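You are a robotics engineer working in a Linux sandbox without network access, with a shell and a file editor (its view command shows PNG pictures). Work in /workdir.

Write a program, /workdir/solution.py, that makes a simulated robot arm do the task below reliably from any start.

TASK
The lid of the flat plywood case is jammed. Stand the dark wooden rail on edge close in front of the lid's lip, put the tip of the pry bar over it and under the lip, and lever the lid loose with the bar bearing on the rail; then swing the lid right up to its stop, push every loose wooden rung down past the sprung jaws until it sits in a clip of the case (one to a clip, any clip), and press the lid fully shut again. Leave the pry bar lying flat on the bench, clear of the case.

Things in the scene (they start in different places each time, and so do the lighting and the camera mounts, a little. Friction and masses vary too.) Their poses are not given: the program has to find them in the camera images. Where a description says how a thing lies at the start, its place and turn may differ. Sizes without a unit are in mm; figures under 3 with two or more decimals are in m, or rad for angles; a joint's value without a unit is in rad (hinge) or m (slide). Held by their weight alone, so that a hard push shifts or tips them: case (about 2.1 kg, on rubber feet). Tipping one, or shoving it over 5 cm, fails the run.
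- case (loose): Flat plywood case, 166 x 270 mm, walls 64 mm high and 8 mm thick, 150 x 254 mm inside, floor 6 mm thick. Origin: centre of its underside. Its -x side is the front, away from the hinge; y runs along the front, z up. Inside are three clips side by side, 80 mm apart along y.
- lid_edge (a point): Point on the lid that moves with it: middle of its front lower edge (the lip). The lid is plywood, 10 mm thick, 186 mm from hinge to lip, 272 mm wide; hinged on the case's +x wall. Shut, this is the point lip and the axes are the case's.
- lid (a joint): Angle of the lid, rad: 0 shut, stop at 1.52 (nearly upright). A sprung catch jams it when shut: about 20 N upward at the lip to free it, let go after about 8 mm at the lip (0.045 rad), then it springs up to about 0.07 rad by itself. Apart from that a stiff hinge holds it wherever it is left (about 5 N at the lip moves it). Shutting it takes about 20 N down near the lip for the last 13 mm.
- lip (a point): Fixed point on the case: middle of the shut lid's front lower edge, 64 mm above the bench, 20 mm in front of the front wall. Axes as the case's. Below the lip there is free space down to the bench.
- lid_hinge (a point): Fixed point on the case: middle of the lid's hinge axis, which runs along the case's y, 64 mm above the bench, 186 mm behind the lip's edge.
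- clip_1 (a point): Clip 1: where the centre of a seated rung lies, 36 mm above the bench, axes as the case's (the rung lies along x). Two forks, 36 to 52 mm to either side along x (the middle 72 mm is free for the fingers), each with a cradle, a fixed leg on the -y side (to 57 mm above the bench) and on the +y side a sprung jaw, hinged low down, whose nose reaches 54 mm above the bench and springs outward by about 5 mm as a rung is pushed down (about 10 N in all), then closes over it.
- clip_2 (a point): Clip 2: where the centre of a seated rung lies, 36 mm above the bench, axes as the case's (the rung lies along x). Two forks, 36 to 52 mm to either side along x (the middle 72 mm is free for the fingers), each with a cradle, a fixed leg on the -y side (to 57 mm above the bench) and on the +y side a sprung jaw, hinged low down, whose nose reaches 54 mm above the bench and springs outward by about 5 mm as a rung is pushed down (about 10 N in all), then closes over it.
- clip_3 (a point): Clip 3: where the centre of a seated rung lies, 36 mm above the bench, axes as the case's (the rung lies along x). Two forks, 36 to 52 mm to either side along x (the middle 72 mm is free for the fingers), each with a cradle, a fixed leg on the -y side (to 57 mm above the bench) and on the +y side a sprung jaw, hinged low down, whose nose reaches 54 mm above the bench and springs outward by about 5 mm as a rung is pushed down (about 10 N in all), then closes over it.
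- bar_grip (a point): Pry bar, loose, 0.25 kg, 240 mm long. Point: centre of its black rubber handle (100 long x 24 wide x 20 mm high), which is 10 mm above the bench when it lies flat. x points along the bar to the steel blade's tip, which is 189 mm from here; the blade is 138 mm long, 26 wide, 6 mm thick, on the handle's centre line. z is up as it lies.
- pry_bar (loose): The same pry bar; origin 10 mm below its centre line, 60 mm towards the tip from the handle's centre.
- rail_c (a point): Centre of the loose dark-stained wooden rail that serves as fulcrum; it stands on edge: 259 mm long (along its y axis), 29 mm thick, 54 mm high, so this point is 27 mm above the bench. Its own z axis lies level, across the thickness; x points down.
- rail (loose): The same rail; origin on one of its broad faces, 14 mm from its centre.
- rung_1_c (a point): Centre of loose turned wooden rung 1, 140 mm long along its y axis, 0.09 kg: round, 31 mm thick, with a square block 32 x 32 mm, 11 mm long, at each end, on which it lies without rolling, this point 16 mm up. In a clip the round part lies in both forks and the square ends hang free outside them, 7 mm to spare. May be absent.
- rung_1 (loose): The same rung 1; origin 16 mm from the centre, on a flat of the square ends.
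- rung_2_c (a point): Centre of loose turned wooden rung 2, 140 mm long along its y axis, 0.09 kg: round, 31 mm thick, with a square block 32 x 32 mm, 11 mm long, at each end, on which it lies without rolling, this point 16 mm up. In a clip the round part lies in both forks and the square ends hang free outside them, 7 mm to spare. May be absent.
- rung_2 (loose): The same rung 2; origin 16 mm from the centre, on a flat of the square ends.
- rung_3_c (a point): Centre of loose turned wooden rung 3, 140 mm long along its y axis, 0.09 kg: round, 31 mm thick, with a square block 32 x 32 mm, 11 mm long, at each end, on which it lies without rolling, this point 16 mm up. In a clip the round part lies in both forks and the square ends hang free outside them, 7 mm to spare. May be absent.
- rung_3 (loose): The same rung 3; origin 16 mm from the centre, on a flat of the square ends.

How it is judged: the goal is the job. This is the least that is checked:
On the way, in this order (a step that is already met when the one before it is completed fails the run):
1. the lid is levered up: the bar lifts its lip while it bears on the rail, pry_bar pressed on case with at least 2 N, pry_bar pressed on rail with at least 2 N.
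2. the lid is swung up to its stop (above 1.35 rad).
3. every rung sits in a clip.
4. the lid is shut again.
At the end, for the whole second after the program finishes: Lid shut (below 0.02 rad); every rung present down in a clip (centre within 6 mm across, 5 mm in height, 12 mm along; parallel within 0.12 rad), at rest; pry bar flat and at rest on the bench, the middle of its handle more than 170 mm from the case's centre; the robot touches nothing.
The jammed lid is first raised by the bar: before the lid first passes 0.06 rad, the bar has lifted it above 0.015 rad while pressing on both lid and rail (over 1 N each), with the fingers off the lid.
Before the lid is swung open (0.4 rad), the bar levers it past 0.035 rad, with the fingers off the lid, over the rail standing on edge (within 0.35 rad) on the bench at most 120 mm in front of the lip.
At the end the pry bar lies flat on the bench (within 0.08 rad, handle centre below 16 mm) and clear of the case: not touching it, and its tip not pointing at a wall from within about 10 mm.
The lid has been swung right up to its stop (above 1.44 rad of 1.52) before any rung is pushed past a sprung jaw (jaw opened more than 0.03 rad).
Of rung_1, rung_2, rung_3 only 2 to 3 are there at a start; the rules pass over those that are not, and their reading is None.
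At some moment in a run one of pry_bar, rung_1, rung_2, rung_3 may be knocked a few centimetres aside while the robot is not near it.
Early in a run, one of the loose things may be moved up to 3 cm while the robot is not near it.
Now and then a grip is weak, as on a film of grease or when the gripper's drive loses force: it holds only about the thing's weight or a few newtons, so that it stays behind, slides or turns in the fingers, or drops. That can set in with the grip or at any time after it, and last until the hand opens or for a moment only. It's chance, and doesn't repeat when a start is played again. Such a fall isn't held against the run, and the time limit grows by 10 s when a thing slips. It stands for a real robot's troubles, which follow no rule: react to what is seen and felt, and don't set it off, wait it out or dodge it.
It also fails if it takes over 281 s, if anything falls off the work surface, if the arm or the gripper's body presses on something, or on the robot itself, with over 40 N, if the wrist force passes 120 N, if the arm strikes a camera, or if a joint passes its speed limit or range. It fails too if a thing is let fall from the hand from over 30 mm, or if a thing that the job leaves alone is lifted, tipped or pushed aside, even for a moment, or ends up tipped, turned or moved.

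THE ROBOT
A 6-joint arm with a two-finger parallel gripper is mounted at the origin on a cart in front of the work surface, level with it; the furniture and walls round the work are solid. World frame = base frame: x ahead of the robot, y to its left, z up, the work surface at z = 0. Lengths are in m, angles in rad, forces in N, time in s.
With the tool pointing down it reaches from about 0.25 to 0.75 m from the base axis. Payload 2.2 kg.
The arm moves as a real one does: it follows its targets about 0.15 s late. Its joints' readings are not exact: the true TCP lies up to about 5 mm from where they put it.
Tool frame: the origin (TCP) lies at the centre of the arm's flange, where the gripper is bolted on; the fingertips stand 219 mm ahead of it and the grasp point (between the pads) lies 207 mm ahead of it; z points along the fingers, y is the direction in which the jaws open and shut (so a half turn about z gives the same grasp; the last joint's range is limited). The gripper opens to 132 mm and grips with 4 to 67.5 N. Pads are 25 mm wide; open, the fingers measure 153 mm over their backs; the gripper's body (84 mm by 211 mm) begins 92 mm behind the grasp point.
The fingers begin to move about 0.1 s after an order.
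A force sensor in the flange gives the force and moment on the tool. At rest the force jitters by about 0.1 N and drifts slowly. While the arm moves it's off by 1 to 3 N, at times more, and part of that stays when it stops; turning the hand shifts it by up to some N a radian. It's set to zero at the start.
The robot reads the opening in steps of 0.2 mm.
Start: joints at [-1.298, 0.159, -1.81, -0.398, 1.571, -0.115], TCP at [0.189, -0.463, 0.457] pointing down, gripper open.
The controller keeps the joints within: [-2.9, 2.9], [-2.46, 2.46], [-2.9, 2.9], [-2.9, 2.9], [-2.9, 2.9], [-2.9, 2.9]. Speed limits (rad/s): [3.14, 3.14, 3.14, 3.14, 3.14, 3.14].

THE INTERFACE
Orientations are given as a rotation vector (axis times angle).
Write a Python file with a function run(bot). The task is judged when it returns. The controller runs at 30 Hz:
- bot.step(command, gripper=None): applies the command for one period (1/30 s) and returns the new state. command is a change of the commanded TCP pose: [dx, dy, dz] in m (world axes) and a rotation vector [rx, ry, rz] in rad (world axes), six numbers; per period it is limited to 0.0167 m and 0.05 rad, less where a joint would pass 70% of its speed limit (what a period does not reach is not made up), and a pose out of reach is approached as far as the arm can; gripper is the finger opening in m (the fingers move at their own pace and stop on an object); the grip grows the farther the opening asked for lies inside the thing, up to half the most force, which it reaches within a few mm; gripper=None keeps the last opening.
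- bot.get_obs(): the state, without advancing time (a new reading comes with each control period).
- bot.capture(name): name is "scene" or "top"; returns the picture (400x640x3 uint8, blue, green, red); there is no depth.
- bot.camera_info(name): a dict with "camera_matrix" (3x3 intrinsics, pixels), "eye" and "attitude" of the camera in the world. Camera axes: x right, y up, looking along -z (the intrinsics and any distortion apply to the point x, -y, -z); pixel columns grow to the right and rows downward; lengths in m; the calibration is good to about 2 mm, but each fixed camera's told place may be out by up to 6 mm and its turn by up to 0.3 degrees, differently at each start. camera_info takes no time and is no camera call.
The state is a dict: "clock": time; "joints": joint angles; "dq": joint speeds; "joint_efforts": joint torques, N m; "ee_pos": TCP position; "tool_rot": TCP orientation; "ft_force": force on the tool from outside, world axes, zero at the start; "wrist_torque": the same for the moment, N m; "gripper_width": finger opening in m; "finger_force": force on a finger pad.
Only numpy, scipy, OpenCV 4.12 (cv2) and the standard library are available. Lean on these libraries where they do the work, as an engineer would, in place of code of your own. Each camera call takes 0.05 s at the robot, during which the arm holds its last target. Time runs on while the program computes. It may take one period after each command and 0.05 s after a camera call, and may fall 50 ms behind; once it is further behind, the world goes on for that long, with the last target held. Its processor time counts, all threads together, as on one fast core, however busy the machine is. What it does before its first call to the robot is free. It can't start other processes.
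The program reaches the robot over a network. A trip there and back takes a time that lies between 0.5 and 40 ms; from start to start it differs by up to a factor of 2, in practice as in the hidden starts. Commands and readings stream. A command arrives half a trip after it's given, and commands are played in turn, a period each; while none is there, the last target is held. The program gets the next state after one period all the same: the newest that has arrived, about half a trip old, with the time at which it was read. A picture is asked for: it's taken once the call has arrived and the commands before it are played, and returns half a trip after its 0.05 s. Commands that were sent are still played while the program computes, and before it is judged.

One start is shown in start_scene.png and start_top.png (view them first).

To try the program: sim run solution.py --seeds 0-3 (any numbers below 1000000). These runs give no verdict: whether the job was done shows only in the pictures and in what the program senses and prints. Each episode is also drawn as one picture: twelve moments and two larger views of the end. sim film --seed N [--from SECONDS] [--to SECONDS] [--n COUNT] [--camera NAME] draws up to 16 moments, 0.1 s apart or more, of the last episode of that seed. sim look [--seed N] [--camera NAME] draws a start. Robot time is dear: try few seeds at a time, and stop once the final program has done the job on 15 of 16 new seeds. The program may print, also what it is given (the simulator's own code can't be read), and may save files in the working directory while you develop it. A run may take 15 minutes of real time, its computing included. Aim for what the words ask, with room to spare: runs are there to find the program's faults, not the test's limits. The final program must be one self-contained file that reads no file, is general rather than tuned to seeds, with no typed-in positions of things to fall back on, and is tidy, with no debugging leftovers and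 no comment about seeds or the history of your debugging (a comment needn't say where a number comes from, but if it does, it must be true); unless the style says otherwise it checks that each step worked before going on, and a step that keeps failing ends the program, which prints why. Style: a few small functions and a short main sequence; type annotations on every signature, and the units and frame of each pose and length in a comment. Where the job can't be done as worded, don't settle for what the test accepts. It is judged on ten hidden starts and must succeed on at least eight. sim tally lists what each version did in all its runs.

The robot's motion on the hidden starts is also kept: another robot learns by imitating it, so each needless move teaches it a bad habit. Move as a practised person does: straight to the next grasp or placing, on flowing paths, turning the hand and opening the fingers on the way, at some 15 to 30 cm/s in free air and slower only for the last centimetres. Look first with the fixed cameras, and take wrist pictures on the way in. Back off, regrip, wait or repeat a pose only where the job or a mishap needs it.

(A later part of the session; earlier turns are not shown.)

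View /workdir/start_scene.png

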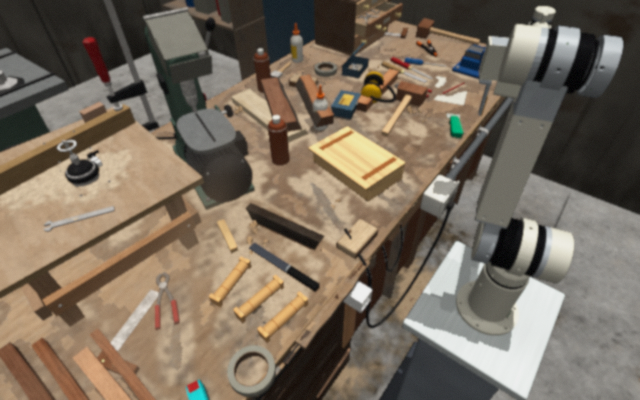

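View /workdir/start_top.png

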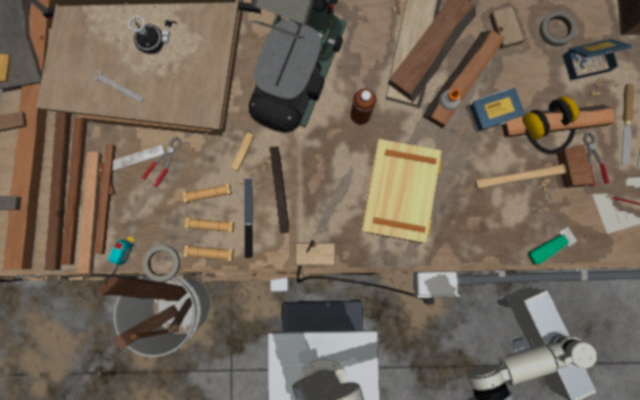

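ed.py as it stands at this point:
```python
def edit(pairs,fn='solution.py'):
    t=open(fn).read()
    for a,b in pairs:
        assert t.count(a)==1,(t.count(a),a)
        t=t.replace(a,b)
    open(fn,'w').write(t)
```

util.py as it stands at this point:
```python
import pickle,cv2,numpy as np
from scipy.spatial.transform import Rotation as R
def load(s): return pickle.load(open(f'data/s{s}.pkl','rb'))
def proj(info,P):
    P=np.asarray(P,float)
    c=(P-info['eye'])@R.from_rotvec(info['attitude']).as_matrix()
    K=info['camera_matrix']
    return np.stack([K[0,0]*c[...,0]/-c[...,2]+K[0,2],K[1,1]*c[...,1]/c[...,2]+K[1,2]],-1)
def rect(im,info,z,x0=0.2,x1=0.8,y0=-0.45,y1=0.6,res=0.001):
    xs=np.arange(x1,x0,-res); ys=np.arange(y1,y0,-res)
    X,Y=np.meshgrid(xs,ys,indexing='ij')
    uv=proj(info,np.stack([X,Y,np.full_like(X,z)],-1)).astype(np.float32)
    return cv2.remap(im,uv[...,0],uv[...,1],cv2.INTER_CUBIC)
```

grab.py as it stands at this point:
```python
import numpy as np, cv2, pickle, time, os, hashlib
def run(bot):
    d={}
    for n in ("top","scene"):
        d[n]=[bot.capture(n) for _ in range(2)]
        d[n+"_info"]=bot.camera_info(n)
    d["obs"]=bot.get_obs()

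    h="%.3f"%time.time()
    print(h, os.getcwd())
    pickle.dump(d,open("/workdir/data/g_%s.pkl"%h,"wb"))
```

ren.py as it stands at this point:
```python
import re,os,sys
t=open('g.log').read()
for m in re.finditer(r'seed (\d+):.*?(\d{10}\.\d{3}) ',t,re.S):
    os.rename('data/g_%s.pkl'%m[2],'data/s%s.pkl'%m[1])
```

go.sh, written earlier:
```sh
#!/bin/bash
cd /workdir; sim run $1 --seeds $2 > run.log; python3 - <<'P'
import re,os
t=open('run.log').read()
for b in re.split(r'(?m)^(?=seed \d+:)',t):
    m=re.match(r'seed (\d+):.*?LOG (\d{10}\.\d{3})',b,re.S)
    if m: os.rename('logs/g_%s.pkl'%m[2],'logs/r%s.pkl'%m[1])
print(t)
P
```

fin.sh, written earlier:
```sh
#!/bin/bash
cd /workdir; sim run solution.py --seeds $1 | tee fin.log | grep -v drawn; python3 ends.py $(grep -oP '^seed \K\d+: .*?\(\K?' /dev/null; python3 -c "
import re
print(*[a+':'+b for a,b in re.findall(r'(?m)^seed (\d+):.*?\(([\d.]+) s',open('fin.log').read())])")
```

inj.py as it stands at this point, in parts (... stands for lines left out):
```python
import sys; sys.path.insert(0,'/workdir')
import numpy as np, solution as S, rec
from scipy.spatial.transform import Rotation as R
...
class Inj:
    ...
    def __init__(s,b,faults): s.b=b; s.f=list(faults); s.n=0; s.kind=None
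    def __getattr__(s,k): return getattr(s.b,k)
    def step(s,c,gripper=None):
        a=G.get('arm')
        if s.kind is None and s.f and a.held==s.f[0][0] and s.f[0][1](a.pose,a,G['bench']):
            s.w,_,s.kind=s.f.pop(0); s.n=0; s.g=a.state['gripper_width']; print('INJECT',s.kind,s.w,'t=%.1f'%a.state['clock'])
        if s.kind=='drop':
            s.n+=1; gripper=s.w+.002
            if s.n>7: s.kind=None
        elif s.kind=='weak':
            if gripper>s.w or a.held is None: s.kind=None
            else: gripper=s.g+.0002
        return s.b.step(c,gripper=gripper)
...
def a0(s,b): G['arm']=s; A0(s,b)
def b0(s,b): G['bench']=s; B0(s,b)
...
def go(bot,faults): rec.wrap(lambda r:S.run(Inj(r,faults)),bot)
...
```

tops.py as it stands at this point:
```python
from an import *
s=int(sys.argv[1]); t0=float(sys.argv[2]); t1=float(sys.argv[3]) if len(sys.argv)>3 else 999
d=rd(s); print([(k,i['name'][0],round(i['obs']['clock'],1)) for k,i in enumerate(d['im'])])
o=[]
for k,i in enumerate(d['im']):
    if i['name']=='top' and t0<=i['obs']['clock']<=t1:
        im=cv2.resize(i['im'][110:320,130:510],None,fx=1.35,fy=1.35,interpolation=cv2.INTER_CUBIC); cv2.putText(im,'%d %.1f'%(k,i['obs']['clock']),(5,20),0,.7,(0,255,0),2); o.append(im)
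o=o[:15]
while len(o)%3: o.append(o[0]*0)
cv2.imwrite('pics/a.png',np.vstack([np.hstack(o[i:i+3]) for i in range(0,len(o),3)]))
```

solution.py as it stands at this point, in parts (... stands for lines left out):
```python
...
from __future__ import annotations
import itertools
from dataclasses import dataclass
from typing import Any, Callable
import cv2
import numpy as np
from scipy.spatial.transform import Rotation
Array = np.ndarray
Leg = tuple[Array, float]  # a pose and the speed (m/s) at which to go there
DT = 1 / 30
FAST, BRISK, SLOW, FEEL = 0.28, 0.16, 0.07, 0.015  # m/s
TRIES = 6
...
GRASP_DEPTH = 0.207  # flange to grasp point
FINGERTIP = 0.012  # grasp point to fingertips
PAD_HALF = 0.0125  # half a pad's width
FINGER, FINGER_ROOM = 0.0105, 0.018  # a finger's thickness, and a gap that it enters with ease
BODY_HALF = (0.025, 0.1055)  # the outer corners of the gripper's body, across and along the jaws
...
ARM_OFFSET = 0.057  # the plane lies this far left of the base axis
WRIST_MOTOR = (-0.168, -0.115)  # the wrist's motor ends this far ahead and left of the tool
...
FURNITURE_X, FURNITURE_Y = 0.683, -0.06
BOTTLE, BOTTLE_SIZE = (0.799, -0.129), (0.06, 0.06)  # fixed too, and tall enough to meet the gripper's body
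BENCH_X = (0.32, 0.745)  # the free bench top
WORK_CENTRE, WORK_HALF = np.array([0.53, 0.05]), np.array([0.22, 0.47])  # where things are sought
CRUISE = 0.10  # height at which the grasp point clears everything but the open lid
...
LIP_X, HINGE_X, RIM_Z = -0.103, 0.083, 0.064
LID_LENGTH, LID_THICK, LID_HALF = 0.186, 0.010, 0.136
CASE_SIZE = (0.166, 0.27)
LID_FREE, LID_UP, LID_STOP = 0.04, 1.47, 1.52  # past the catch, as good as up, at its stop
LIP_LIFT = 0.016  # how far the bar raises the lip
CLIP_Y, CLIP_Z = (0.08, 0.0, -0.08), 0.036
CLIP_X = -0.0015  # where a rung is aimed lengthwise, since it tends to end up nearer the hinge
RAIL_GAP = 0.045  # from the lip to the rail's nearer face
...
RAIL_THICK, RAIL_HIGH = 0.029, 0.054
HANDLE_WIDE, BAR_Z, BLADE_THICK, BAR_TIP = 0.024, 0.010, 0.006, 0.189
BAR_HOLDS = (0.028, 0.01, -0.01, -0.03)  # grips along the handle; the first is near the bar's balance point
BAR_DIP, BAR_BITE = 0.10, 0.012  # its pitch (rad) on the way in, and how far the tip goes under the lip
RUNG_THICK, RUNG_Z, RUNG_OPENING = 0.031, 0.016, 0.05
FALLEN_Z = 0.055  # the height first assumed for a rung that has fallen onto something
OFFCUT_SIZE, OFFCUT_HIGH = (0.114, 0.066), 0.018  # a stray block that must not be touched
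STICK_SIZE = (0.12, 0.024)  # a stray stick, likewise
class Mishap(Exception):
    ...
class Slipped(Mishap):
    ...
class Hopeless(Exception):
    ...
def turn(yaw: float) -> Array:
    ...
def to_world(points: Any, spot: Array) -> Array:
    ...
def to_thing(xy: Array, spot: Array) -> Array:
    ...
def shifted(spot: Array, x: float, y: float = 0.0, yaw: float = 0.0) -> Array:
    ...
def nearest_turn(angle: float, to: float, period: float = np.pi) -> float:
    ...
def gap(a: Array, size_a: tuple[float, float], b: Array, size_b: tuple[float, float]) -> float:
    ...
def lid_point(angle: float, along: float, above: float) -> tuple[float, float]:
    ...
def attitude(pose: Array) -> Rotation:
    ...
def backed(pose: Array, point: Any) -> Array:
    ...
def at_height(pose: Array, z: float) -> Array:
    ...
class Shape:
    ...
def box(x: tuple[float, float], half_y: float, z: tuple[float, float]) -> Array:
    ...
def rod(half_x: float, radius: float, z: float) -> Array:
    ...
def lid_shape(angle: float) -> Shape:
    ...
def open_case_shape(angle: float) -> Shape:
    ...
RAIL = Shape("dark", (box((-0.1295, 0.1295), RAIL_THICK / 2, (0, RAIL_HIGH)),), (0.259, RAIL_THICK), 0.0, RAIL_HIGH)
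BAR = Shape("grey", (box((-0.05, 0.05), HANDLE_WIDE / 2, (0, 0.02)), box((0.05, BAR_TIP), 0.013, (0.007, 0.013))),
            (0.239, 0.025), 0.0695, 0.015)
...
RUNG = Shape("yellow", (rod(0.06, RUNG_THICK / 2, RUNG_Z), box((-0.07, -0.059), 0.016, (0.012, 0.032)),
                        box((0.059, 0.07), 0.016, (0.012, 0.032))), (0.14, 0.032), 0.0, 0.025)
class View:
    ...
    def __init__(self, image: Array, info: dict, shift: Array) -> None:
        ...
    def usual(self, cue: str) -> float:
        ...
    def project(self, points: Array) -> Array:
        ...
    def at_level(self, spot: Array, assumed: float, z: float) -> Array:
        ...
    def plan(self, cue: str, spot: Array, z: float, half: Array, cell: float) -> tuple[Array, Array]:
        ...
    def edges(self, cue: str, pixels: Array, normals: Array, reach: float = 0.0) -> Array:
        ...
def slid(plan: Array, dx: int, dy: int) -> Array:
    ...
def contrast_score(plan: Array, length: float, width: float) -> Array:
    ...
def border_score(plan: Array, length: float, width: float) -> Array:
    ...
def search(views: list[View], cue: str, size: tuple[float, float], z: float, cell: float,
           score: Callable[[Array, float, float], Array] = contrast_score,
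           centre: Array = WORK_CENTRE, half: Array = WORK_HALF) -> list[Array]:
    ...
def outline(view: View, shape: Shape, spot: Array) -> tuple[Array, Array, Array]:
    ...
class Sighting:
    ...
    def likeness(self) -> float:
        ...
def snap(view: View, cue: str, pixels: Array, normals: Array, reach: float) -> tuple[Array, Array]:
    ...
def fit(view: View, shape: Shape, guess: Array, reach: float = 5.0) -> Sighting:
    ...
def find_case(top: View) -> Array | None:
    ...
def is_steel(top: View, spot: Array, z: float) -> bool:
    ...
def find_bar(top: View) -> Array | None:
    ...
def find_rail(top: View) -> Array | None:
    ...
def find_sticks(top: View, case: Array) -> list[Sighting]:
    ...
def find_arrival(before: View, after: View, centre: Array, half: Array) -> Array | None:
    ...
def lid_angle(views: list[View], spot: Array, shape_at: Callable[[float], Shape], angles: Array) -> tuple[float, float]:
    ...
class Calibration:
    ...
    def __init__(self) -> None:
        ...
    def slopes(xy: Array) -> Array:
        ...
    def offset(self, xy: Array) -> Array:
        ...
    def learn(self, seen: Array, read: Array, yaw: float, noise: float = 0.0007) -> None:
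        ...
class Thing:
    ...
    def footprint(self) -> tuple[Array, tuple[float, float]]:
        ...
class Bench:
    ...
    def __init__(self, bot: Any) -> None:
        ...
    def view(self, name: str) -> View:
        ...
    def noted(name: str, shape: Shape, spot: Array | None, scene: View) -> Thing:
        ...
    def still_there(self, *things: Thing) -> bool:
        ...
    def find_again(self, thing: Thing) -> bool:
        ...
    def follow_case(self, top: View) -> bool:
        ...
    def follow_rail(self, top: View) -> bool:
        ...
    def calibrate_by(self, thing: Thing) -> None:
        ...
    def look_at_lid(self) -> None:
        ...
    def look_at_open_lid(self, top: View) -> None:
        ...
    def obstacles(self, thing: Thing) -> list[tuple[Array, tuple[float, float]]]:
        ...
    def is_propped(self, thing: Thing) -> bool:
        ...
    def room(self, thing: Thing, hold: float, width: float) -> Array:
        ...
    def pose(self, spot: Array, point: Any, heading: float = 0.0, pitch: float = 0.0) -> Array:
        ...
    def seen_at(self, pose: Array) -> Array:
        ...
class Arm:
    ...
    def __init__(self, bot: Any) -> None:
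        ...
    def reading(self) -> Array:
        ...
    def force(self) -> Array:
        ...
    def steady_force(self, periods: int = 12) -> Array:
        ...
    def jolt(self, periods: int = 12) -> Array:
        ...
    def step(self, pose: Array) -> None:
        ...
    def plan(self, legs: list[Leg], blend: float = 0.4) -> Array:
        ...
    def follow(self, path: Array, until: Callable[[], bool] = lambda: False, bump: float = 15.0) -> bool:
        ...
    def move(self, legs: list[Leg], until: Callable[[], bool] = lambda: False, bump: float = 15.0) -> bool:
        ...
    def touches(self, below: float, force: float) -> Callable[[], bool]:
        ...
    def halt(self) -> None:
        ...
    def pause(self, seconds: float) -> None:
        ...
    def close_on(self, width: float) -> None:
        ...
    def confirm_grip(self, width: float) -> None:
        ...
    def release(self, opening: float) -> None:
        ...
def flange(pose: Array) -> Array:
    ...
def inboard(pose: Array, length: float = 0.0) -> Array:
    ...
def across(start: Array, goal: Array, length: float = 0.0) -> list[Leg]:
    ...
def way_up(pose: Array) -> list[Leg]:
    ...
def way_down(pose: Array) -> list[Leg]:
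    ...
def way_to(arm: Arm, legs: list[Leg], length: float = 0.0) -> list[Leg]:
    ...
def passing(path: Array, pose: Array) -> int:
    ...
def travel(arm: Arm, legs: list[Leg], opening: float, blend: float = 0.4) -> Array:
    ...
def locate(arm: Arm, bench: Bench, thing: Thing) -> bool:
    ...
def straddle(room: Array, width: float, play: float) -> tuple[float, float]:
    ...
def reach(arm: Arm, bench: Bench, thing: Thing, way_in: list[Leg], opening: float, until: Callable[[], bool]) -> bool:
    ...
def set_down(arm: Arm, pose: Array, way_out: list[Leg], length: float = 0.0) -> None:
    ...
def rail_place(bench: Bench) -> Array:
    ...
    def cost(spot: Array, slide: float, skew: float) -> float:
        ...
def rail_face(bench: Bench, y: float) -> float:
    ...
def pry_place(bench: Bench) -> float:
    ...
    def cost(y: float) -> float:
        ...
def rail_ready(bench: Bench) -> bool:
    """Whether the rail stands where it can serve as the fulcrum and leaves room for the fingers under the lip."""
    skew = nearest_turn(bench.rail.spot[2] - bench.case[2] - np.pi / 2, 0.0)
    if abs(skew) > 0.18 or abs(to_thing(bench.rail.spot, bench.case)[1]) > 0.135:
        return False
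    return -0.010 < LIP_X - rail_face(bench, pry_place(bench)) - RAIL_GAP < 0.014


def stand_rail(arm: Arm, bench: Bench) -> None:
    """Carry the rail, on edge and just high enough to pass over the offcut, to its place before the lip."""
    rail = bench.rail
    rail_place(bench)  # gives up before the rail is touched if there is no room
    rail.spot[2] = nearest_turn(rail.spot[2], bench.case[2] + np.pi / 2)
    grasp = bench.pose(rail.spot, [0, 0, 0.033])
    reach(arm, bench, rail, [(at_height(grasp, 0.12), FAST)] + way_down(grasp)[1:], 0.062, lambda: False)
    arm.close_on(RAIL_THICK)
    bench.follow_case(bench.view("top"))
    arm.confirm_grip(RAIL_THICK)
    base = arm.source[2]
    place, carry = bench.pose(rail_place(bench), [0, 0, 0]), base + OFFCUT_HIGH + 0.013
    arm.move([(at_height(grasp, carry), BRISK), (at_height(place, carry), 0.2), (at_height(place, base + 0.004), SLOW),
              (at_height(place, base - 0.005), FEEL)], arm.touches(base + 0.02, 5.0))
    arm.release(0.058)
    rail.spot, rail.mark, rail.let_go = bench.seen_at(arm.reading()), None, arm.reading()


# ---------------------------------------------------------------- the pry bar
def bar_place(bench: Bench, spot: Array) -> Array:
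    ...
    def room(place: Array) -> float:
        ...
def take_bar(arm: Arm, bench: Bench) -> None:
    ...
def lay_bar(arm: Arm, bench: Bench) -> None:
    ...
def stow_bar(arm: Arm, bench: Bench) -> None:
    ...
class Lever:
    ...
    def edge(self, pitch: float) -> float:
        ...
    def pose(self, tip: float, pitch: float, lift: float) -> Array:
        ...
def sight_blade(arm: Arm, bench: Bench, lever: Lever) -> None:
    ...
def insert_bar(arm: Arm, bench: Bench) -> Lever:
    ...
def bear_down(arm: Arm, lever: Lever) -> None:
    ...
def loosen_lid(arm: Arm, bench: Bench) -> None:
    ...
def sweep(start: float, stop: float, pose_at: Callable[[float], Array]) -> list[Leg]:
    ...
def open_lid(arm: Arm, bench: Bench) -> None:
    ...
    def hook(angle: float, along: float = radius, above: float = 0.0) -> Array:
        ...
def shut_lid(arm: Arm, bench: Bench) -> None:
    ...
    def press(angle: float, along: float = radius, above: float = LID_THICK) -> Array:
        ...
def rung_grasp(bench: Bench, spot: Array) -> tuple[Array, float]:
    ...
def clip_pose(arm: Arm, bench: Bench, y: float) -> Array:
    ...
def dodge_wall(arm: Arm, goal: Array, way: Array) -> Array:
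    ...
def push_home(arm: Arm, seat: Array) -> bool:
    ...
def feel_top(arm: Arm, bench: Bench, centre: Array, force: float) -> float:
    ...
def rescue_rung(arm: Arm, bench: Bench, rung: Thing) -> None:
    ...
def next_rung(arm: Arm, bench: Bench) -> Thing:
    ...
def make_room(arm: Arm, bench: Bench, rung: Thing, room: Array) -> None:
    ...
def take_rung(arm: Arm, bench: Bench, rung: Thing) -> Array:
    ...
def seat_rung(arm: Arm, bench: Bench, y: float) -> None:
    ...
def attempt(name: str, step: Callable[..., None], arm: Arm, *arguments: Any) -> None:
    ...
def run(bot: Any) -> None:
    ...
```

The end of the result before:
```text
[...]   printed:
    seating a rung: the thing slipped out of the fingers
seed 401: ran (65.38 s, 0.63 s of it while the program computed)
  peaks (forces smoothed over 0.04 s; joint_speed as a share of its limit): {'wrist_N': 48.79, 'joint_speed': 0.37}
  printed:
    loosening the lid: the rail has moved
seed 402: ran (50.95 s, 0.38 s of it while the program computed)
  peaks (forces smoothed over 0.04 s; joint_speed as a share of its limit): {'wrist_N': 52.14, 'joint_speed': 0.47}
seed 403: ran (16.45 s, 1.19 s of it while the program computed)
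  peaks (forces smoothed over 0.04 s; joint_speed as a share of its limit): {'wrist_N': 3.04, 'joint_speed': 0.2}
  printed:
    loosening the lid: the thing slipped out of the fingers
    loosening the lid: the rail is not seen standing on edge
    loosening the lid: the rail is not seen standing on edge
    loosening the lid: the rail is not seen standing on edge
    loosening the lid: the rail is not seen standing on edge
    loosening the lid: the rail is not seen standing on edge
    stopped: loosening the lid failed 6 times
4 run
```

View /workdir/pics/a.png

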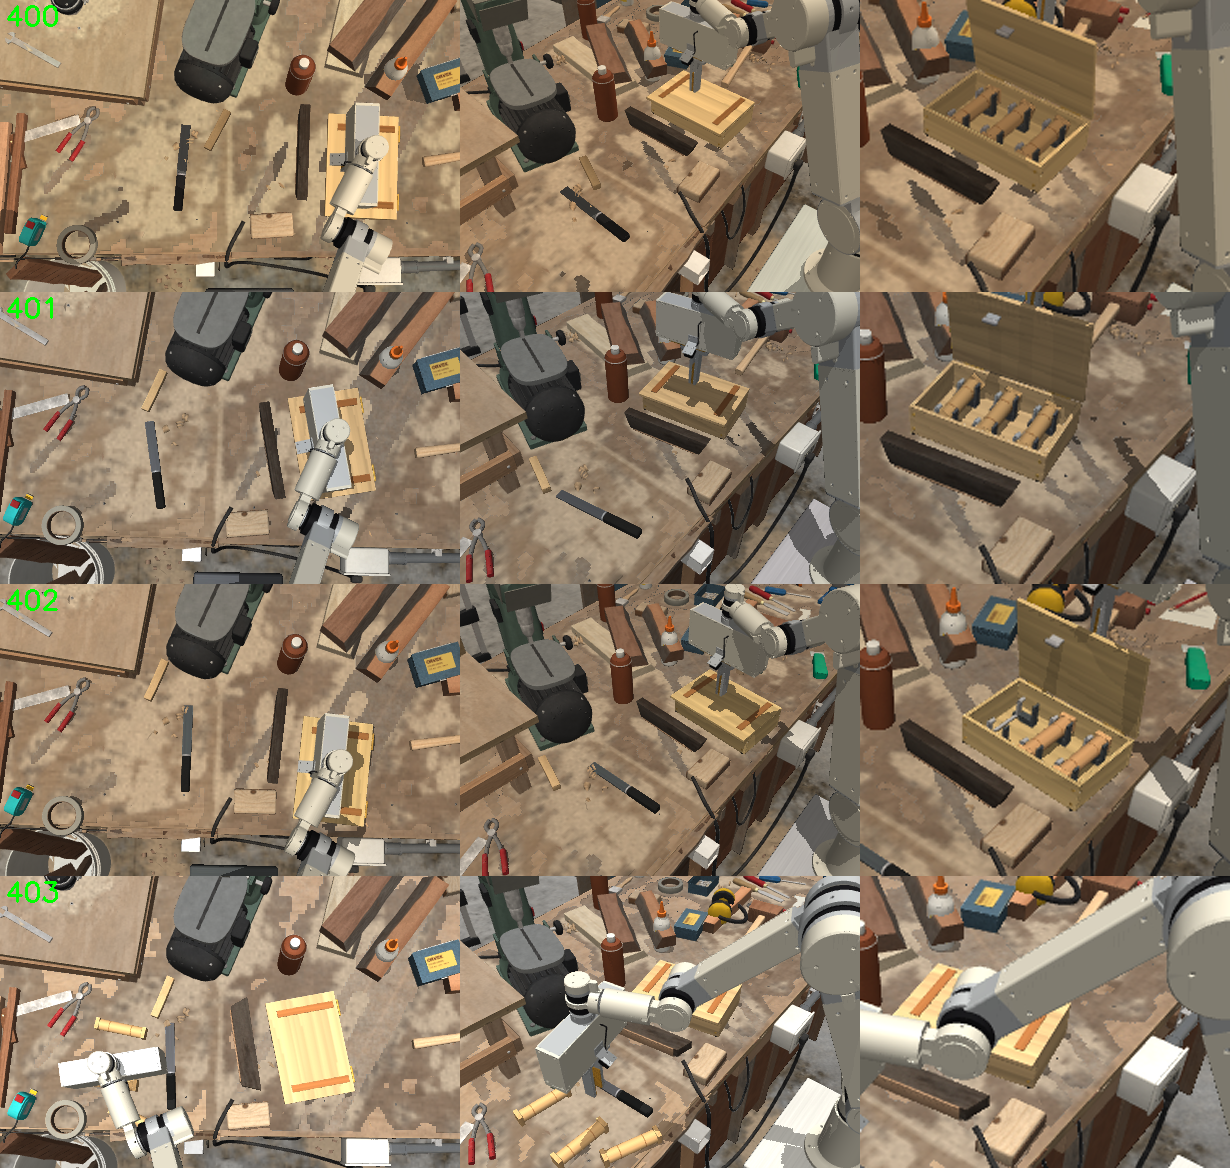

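```bash
cd /workdir && sim film --seed 403 --from 4.3 --to 6.0 --n 12 --camera scene; cp pics/$(ls -t pics | head -1) pics/b.png; python3 -c "
import cv2,numpy as np
im=cv2.imread('pics/b.png'); print(im.shape); h=im.shape[0]//3; w=300
o=[cv2.resize(im[r*h+50:r*h+160,c*w+80:c*w+220],None,fx=2.7,fy=2.7,interpolation=cv2.INTER_CUBIC) for r in range(3) for c in range(4)]
cv2.imwrite('pics/b.png',np.vstack([np.hstack(o[i:i+4]) for i in (0,4,8)]))"
```

View /workdir/pics/b.png

```text
picture: /workdir/pics/part_21_403.png
(675, 1200, 3)
```

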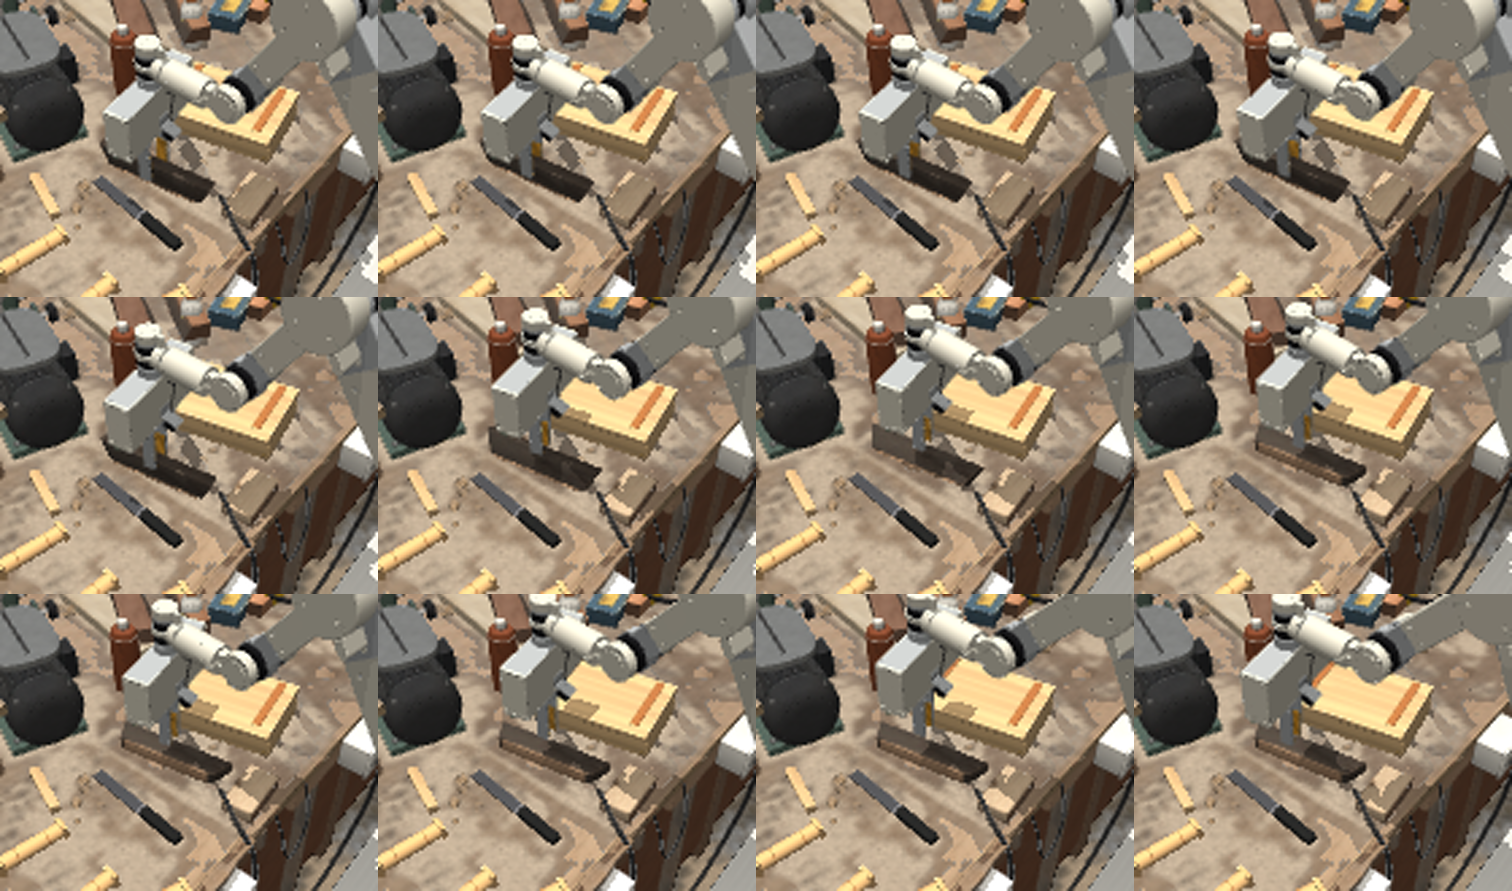

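```bash
cd /workdir && python3 - <<'E'
from ed import edit
edit([
("""def stand_rail(arm: Arm, bench: Bench) -> None:
    \"\"\"Carry the rail, on edge and just high enough to pass over the offcut, to its place before the lip.\"\"\"
""","""def rail_way(arm: Arm, bench: Bench, place: Array) -> list[Leg] | None:
    \"\"\"Legs that take the held rail just above the bench, round the offcut, to over a pose; None if there are none.\"\"\"
    obstacles = bench.obstacles(bench.rail)

    def room(pose: Array) -> Array:
        \"\"\"The rail's clearance (m) from each obstacle in a pose.\"\"\"
        return np.array([gap(bench.seen_at(pose), RAIL.size, *other) for other in obstacles])

    start, goal = (at_height(pose, place[2] + 0.008) for pose in (arm.pose, place))
    needed = np.minimum(np.minimum(room(start), room(goal)) - 0.002, 0.015)
    for x in np.arange(BENCH_X[1] - RAIL.size[0] / 2, min(start[0], goal[0]) - 0.015, -0.015)[::-1]:
        bends = [np.r_[max(pose[0], x), pose[1:]] for pose in np.linspace(start, goal, 8)[[1, -2]]]
        legs = [(start, SLOW)] + [(pose, 0.2) for pose in bends + [goal]]
        if all(np.all(room(pose) >= needed) for pose in arm.plan(legs)[::2]):
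            return legs
    return None


def stand_rail(arm: Arm, bench: Bench) -> None:
    \"\"\"Carry the rail on edge to its place before the lip, low if there is room, so that a slip cannot topple it.\"\"\"
"""),
("""    base = arm.source[2]
    place, carry = bench.pose(rail_place(bench), [0, 0, 0]), base + OFFCUT_HIGH + 0.013
    arm.move([(at_height(grasp, carry), BRISK), (at_height(place, carry), 0.2), (at_height(place, base + 0.004), SLOW),
              (at_height(place, base - 0.005), FEEL)], arm.touches(base + 0.02, 5.0))
""","""    base = arm.source[2]
    place = at_height(bench.pose(rail_place(bench), [0, 0, 0]), base)
    legs = rail_way(arm, bench, place)
    if legs is None:  # over the offcut, once the rail is seen to come up with the fingers
        arm.move([(at_height(grasp, base + 0.04), BRISK)])
        legs = [(at_height(place, base + 0.04), 0.2)]
    arm.move(legs + [(at_height(place, base + 0.004), SLOW), (at_height(place, base - 0.005), FEEL)],
             arm.touches(base + 0.0035, 5.0))
"""),
])
E
cat > t18.py <<'E'
from util import *
import solution as S,time
np.set_printoptions(precision=3,suppress=True,linewidth=200)
class B:
    def __init__(s,d): s.d=d
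    def capture(s,n): return s.d[n][0]
    def camera_info(s,n): return s.d[n+'_info']
    def get_obs(s): return s.d['obs']
for s in range(48):
    if s==10: continue
    d=load(s); b=S.Bench(B(d)); a=S.Arm(B(d)); r=b.rail; r.spot[2]=S.nearest_turn(r.spot[2],b.case[2]+np.pi/2); a.pose=b.pose(r.spot,[0,0,.033]); pl=S.at_height(b.pose(S.rail_place(b),[0,0,0]),.033)
    t=time.process_time(); L=S.rail_way(a,b,pl); t=time.process_time()-t
    if L is None: print(s,'HIGH',a.pose[:2],pl[:2],b.offcut,'%.3f'%t); continue
    P=a.plan(L); print(s,'%.3f'%t,'detour %.3f'%(np.linalg.norm(np.diff(P[:,:2],axis=0),axis=1).sum()-np.linalg.norm(pl[:2]-a.pose[:2])),'x',np.array([l[0][0] for l in L]),'gap %.3f'%min(S.gap(b.seen_at(p),S.RAIL.size,b.offcut,S.OFFCUT_SIZE) for p in P))
E
python3 t18.py
```

```text
0 0.005 detour 0.000 x [0.545 0.552 0.584 0.591] gap 0.022
1 0.008 detour 0.014 x [0.541 0.585 0.585 0.589] gap 0.014
2 0.004 detour 0.000 x [0.602 0.599 0.583 0.58 ] gap 0.027
3 0.008 detour 0.005 x [0.576 0.585 0.585 0.568] gap 0.026
4 0.004 detour 0.000 x [0.53  0.54  0.591 0.602] gap 0.021
5 0.003 detour -0.000 x [0.526 0.535 0.578 0.586] gap 0.016
6 0.014 detour 0.025 x [0.528 0.585 0.585 0.579] gap 0.020
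7 0.004 detour 0.000 x [0.56  0.559 0.551 0.55 ] gap 0.021
8 HIGH [0.569 0.074] [ 0.572 -0.058] [ 0.376 -0.027 -1.484] 0.019
9 HIGH [0.579 0.093] [ 0.537 -0.096] [ 0.424 -0.032  1.484] 0.017
11 0.021 detour 0.044 x [0.489 0.585 0.585 0.584] gap 0.016
12 0.004 detour 0.000 x [0.509 0.521 0.583 0.595] gap 0.023
13 0.027 detour 0.049 x [0.483 0.6   0.6   0.607] gap 0.020
14 0.008 detour 0.009 x [0.555 0.585 0.585 0.585] gap 0.019
15 0.004 detour 0.000 x [0.572 0.572 0.57  0.57 ] gap 0.029
16 0.010 detour 0.009 x [0.544 0.585 0.606 0.616] gap 0.016
17 0.013 detour 0.031 x [0.537 0.585 0.585 0.553] gap 0.017
18 0.014 detour 0.027 x [0.603 0.6   0.6   0.533] gap 0.016
19 0.010 detour 0.012 x [0.535 0.585 0.602 0.613] gap 0.015
20 0.008 detour 0.000 x [0.598 0.587 0.54  0.524] gap 0.016
21 0.011 detour 0.014 x [0.588 0.6   0.6   0.568] gap 0.017
22 0.012 detour 0.014 x [0.527 0.57  0.57  0.573] gap 0.019
23 0.004 detour 0.000 x [0.578 0.582 0.6   0.604] gap 0.037
24 0.005 detour 0.004 x [0.574 0.585 0.585 0.575] gap 0.021
25 HIGH [0.533 0.12 ] [ 0.591 -0.063] [ 0.394  0.018 -1.396] 0.009
26 0.028 detour 0.075 x [0.581 0.615 0.615 0.509] gap 0.016
27 0.019 detour 0.046 x [0.517 0.615 0.615 0.611] gap 0.020
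28 HIGH [0.551 0.126] [ 0.611 -0.06 ] [ 0.415  0.008 -1.396] 0.007
29 0.008 detour 0.020 x [0.564 0.6   0.6   0.581] gap 0.020
30 HIGH [0.555 0.068] [ 0.548 -0.119] [ 0.412 -0.036 -1.309] 0.012
31 0.006 detour 0.009 x [0.557 0.585 0.585 0.583] gap 0.022
32 HIGH [0.608 0.041] [ 0.495 -0.114] [ 0.401 -0.003 -1.134] 0.020
33 0.007 detour 0.009 x [0.552 0.585 0.587 0.593] gap 0.021
34 0.003 detour -0.000 x [0.548 0.548 0.551 0.552] gap 0.013
35 0.012 detour 0.036 x [0.591 0.6   0.6   0.528] gap 0.006
36 0.006 detour 0.011 x [0.542 0.57  0.57  0.562] gap 0.021
37 0.003 detour 0.000 x [0.562 0.561 0.554 0.552] gap 0.019
38 0.011 detour 0.010 x [0.619 0.608 0.585 0.541] gap 0.017
39 0.003 detour 0.000 x [0.609 0.607 0.594 0.592] gap 0.038
40 0.004 detour 0.000 x [0.546 0.554 0.59  0.597] gap 0.024
41 0.008 detour 0.004 x [0.562 0.585 0.591 0.596] gap 0.024
42 0.006 detour 0.003 x [0.552 0.57  0.574 0.578] gap 0.021
43 0.019 detour 0.069 x [0.504 0.57  0.57  0.512] gap 0.016
44 0.020 detour 0.054 x [0.496 0.6   0.6   0.589] gap 0.021
45 0.003 detour -0.000 x [0.613 0.613 0.612 0.612] gap 0.022
46 0.004 detour 0.000 x [0.56  0.559 0.551 0.55 ] gap 0.016
47 0.003 detour 0.000 x [0.605 0.604 0.6   0.599] gap 0.055
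```

```bash
cd /workdir && python3 - <<'E'
from ed import edit
edit([
("needed = np.minimum(np.minimum(room(start), room(goal)) - 0.002, 0.015)","needed = np.clip(np.minimum(room(start), room(goal)) - 0.002, 0.010, 0.015)"),
("  # over the offcut, once the rail is seen to come up with the fingers","  # over the offcut; straight up first, so that a rail that stays behind is left standing"),
])
edit([("        elif s.kind=='weak':","        elif s.kind=='loose':\n            if gripper>s.w or a.held is None: s.kind=None\n            else: gripper=s.w+.001\n        elif s.kind=='weak':")],'inj.py')
E
python3 t18.py | grep -c HIGH; awk 'length>120' solution.py
cat > f1.py <<'E'
import sys; sys.path.insert(0,'/workdir')
from inj import *
def stop(arm,bench): raise S.Hopeless('test over, lid %.3f'%bench.lid)
S.open_lid=stop
def run(bot): go(bot,[(S.RAIL_THICK,lambda p,a,b:True,'loose')])
E
./go.sh f1.py 403,26; python3 tops.py 403 0; cp pics/a.png pics/b.png; python3 tops.py 26 0; python3 -c "
import cv2,numpy as np
cv2.imwrite('pics/a.png',np.vstack([cv2.imread('pics/b.png')[:566],cv2.imread('pics/a.png')[:566]]))"; sim tally | tail -3
```

View /workdir/pics/a.png

```text
7
seed 403: ran (19.96 s, 0.33 s of it while the program computed)
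  peaks (forces smoothed over 0.04 s; joint_speed as a share of its limit): {'wrist_N': 33.38, 'joint_speed': 0.38}
  printed:
    INJECT loose 0.029 t=4.4
    stopped: test over, lid 0.075
    LOG 1799223723.138
seed 26: ran (25.9 s, 0.61 s of it while the program computed)
  peaks (forces smoothed over 0.04 s; joint_speed as a share of its limit): {'wrist_N': 41.2, 'joint_speed': 0.32}
  printed:
    INJECT loose 0.029 t=4.6
    loosening the lid: the rail does not stand before the lip
    stopped: test over, lid 0.075
    LOG 1799223741.142
seed 26 drawn, picture: /workdir/pics/film_89_26.png
seed 403 drawn, picture: /workdir/pics/film_89_403.png
2 run

[(0, 't', 0.1), (1, 's', 0.1), (2, 's', 0.5), (3, 's', 3.1), (4, 't', 4.2), (5, 's', 6.2), (6, 's', 7.5), (7, 't', 9.4), (8, 't', 12.1), (9, 't', 18.6), (10, 's', 18.6)]
[(0, 't', 0.1), (1, 's', 0.1), (2, 's', 0.6), (3, 's', 3.3), (4, 't', 4.4), (5, 's', 7.6), (6, 's', 9.5), (7, 't', 11.4), (8, 's', 11.9), (9, 't', 11.9), (10, 's', 12.1), (11, 't', 12.2), (12, 's', 12.3), (13, 't', 12.3), (14, 's', 12.5), (15, 's', 12.6), (16, 's', 13.4), (17, 't', 15.1), (18, 't', 17.9), (19, 't', 24.4), (20, 's', 24.5)]
version 13, solution.py: 4 runs, on seeds 400-403; peak wrist force 52 N, highest fall 5 mm, largest shift of a thing to be left alone 0 mm
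version 14, f1.py: 2 runs, on seeds 26,403; peak wrist force 41 N, highest fall 0 mm, largest shift of a thing to be left alone 0 mm
The program as it stands hasn't run.
```

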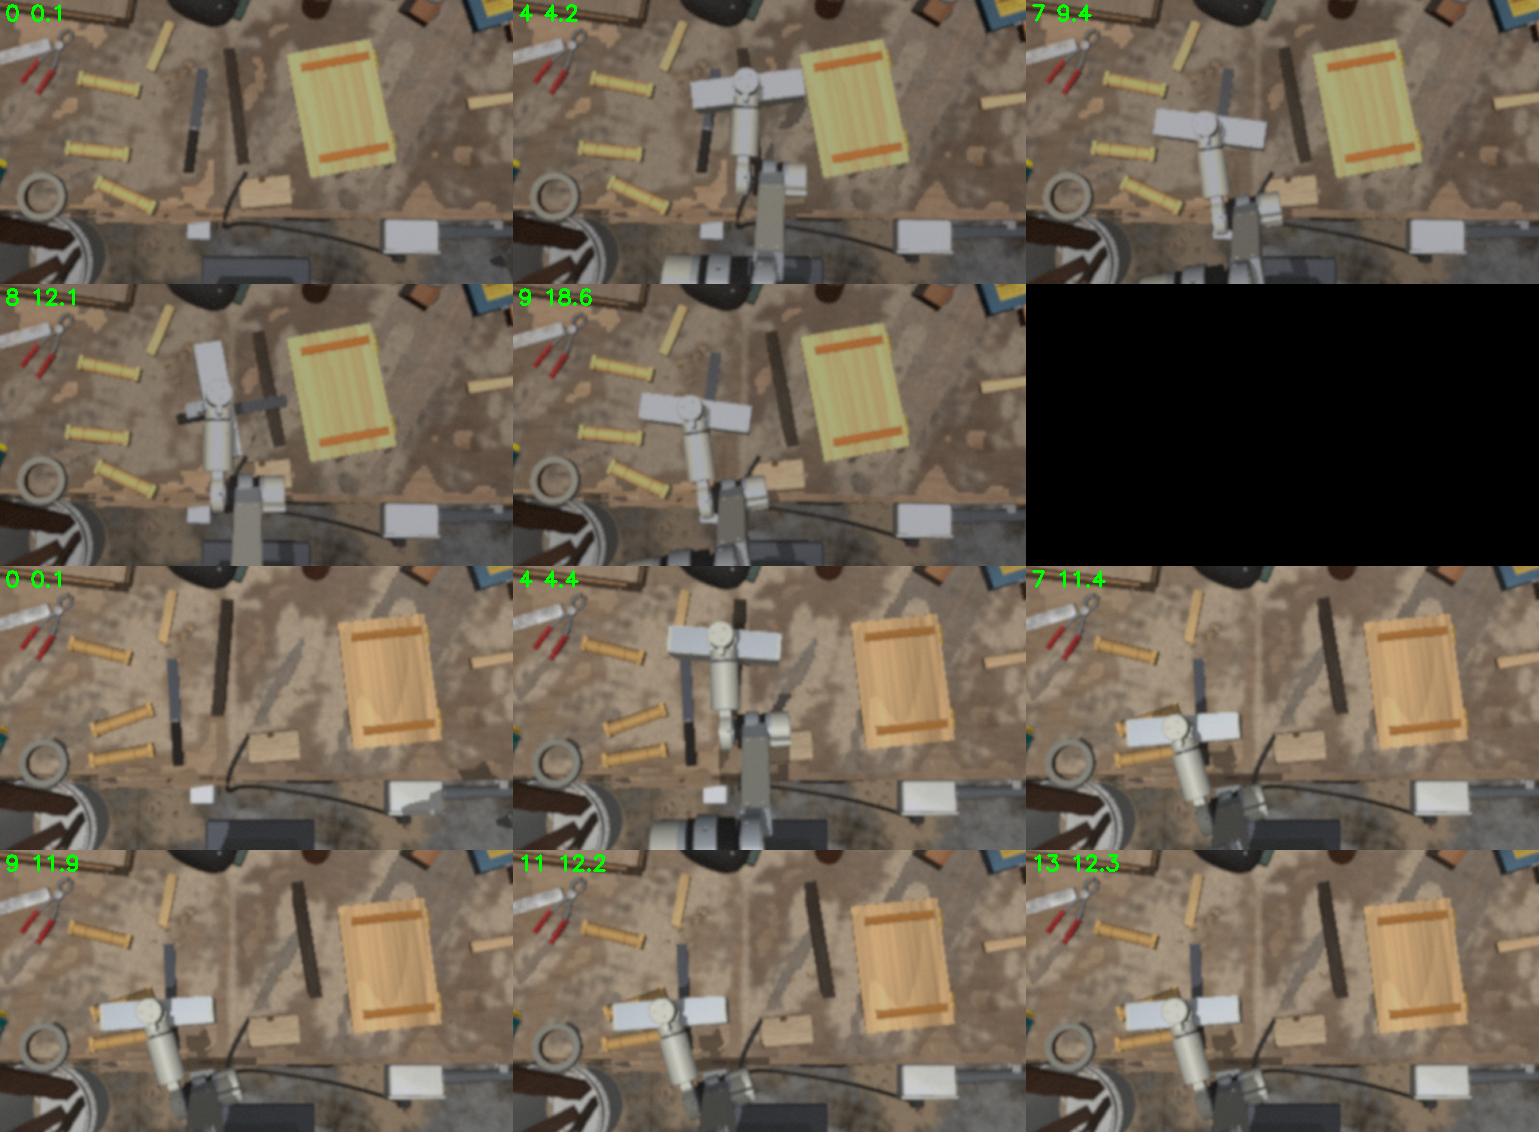

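```bash
cd /workdir && md5sum solution.py; ./fin.sh 500-503
```

View /workdir/pics/a.png

```text
095100f969e6460c4d92014c8944aa42  solution.py
seed 500: ran (60.68 s, 0.39 s of it while the program computed)
  peaks (forces smoothed over 0.04 s; joint_speed as a share of its limit): {'wrist_N': 49.35, 'joint_speed': 0.48}
seed 501: ran (52.98 s, 0.47 s of it while the program computed)
  peaks (forces smoothed over 0.04 s; joint_speed as a share of its limit): {'wrist_N': 48.25, 'joint_speed': 0.54}
seed 502: ran (37.05 s, 0.68 s of it while the program computed)
  peaks (forces smoothed over 0.04 s; joint_speed as a share of its limit): {'wrist_N': 102.15, 'joint_speed': 0.76}
  printed:
    loosening the lid: the blade is not where the hand should hold it
    loosening the lid: the fingers did not reach the bench beside the bar
    loosening the lid: the fingers got no firm hold
    loosening the lid: the rail does not stand before the lip
    loosening the lid: the hand bumped into something
    loosening the lid: the fingers did not reach the bench beside the bar
    stopped: loosening the lid failed 6 times
seed 503: ran (50.52 s, 0.47 s of it while the program computed)
  peaks (forces smoothed over 0.04 s; joint_speed as a share of its limit): {'wrist_N': 47.79, 'joint_speed': 0.42}
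4 run
```

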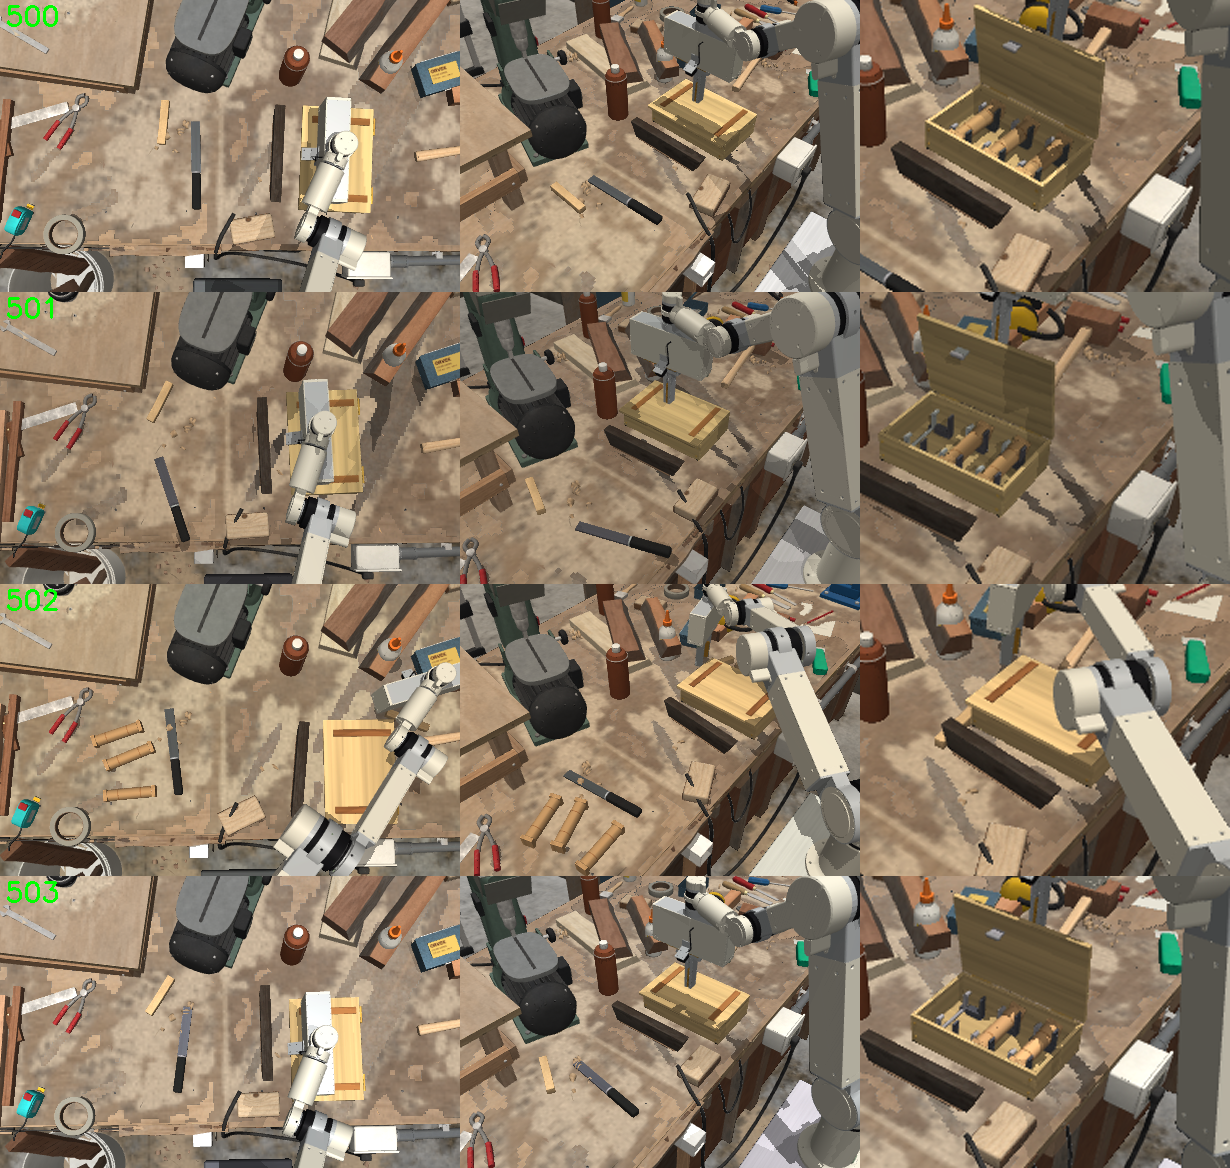

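```bash
cd /workdir && sim tally | tail -2; sim film --seed 502 --from 0 --to 30 --n 16 --camera top; cp pics/$(ls -t pics | head -1) pics/b.png; sim run grab.py --seeds 502 > g.log; python3 ren.py; python3 - <<'E'
from util import *
import solution as S
np.set_printoptions(precision=3,suppress=True,linewidth=200)
class B:
    def __init__(s,d): s.d=d
    def capture(s,n): return s.d[n][0]
    def camera_info(s,n): return s.d[n+'_info']
d=load(502); b=S.Bench(B(d)); print(b.case,b.rail.spot,b.bar.spot,b.bar.mark.sides,[r.spot for r in b.rungs],b.strays,b.offcut)
cv2.imwrite('pics/a.png',cv2.resize(d['top'][0][110:320,130:560],None,fx=3,fy=3,interpolation=cv2.INTER_CUBIC))
E
```

View /workdir/pics/b.png

View /workdir/pics/a.png

```text
version 14, f1.py: 2 runs, on seeds 26,403; peak wrist force 41 N, highest fall 0 mm, largest shift of a thing to be left alone 0 mm
version 15, solution.py as it stands: 4 runs, on seeds 500-503; peak wrist force 102 N, highest fall 0 mm, largest shift of a thing to be left alone 564 mm
picture: /workdir/pics/part_26_502.png
[ 0.509 -0.303 -1.587] [ 0.587  0.014 -0.084] [0.492 0.184 0.118] 0.9886363636363636 [array([ 0.551,  0.312, -1.186]), array([ 0.451,  0.309, -1.486]), array([ 0.613,  0.345, -1.249])] [array([ 0.637,  0.082, -0.404])] [ 0.392  0.009 -1.134]
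```

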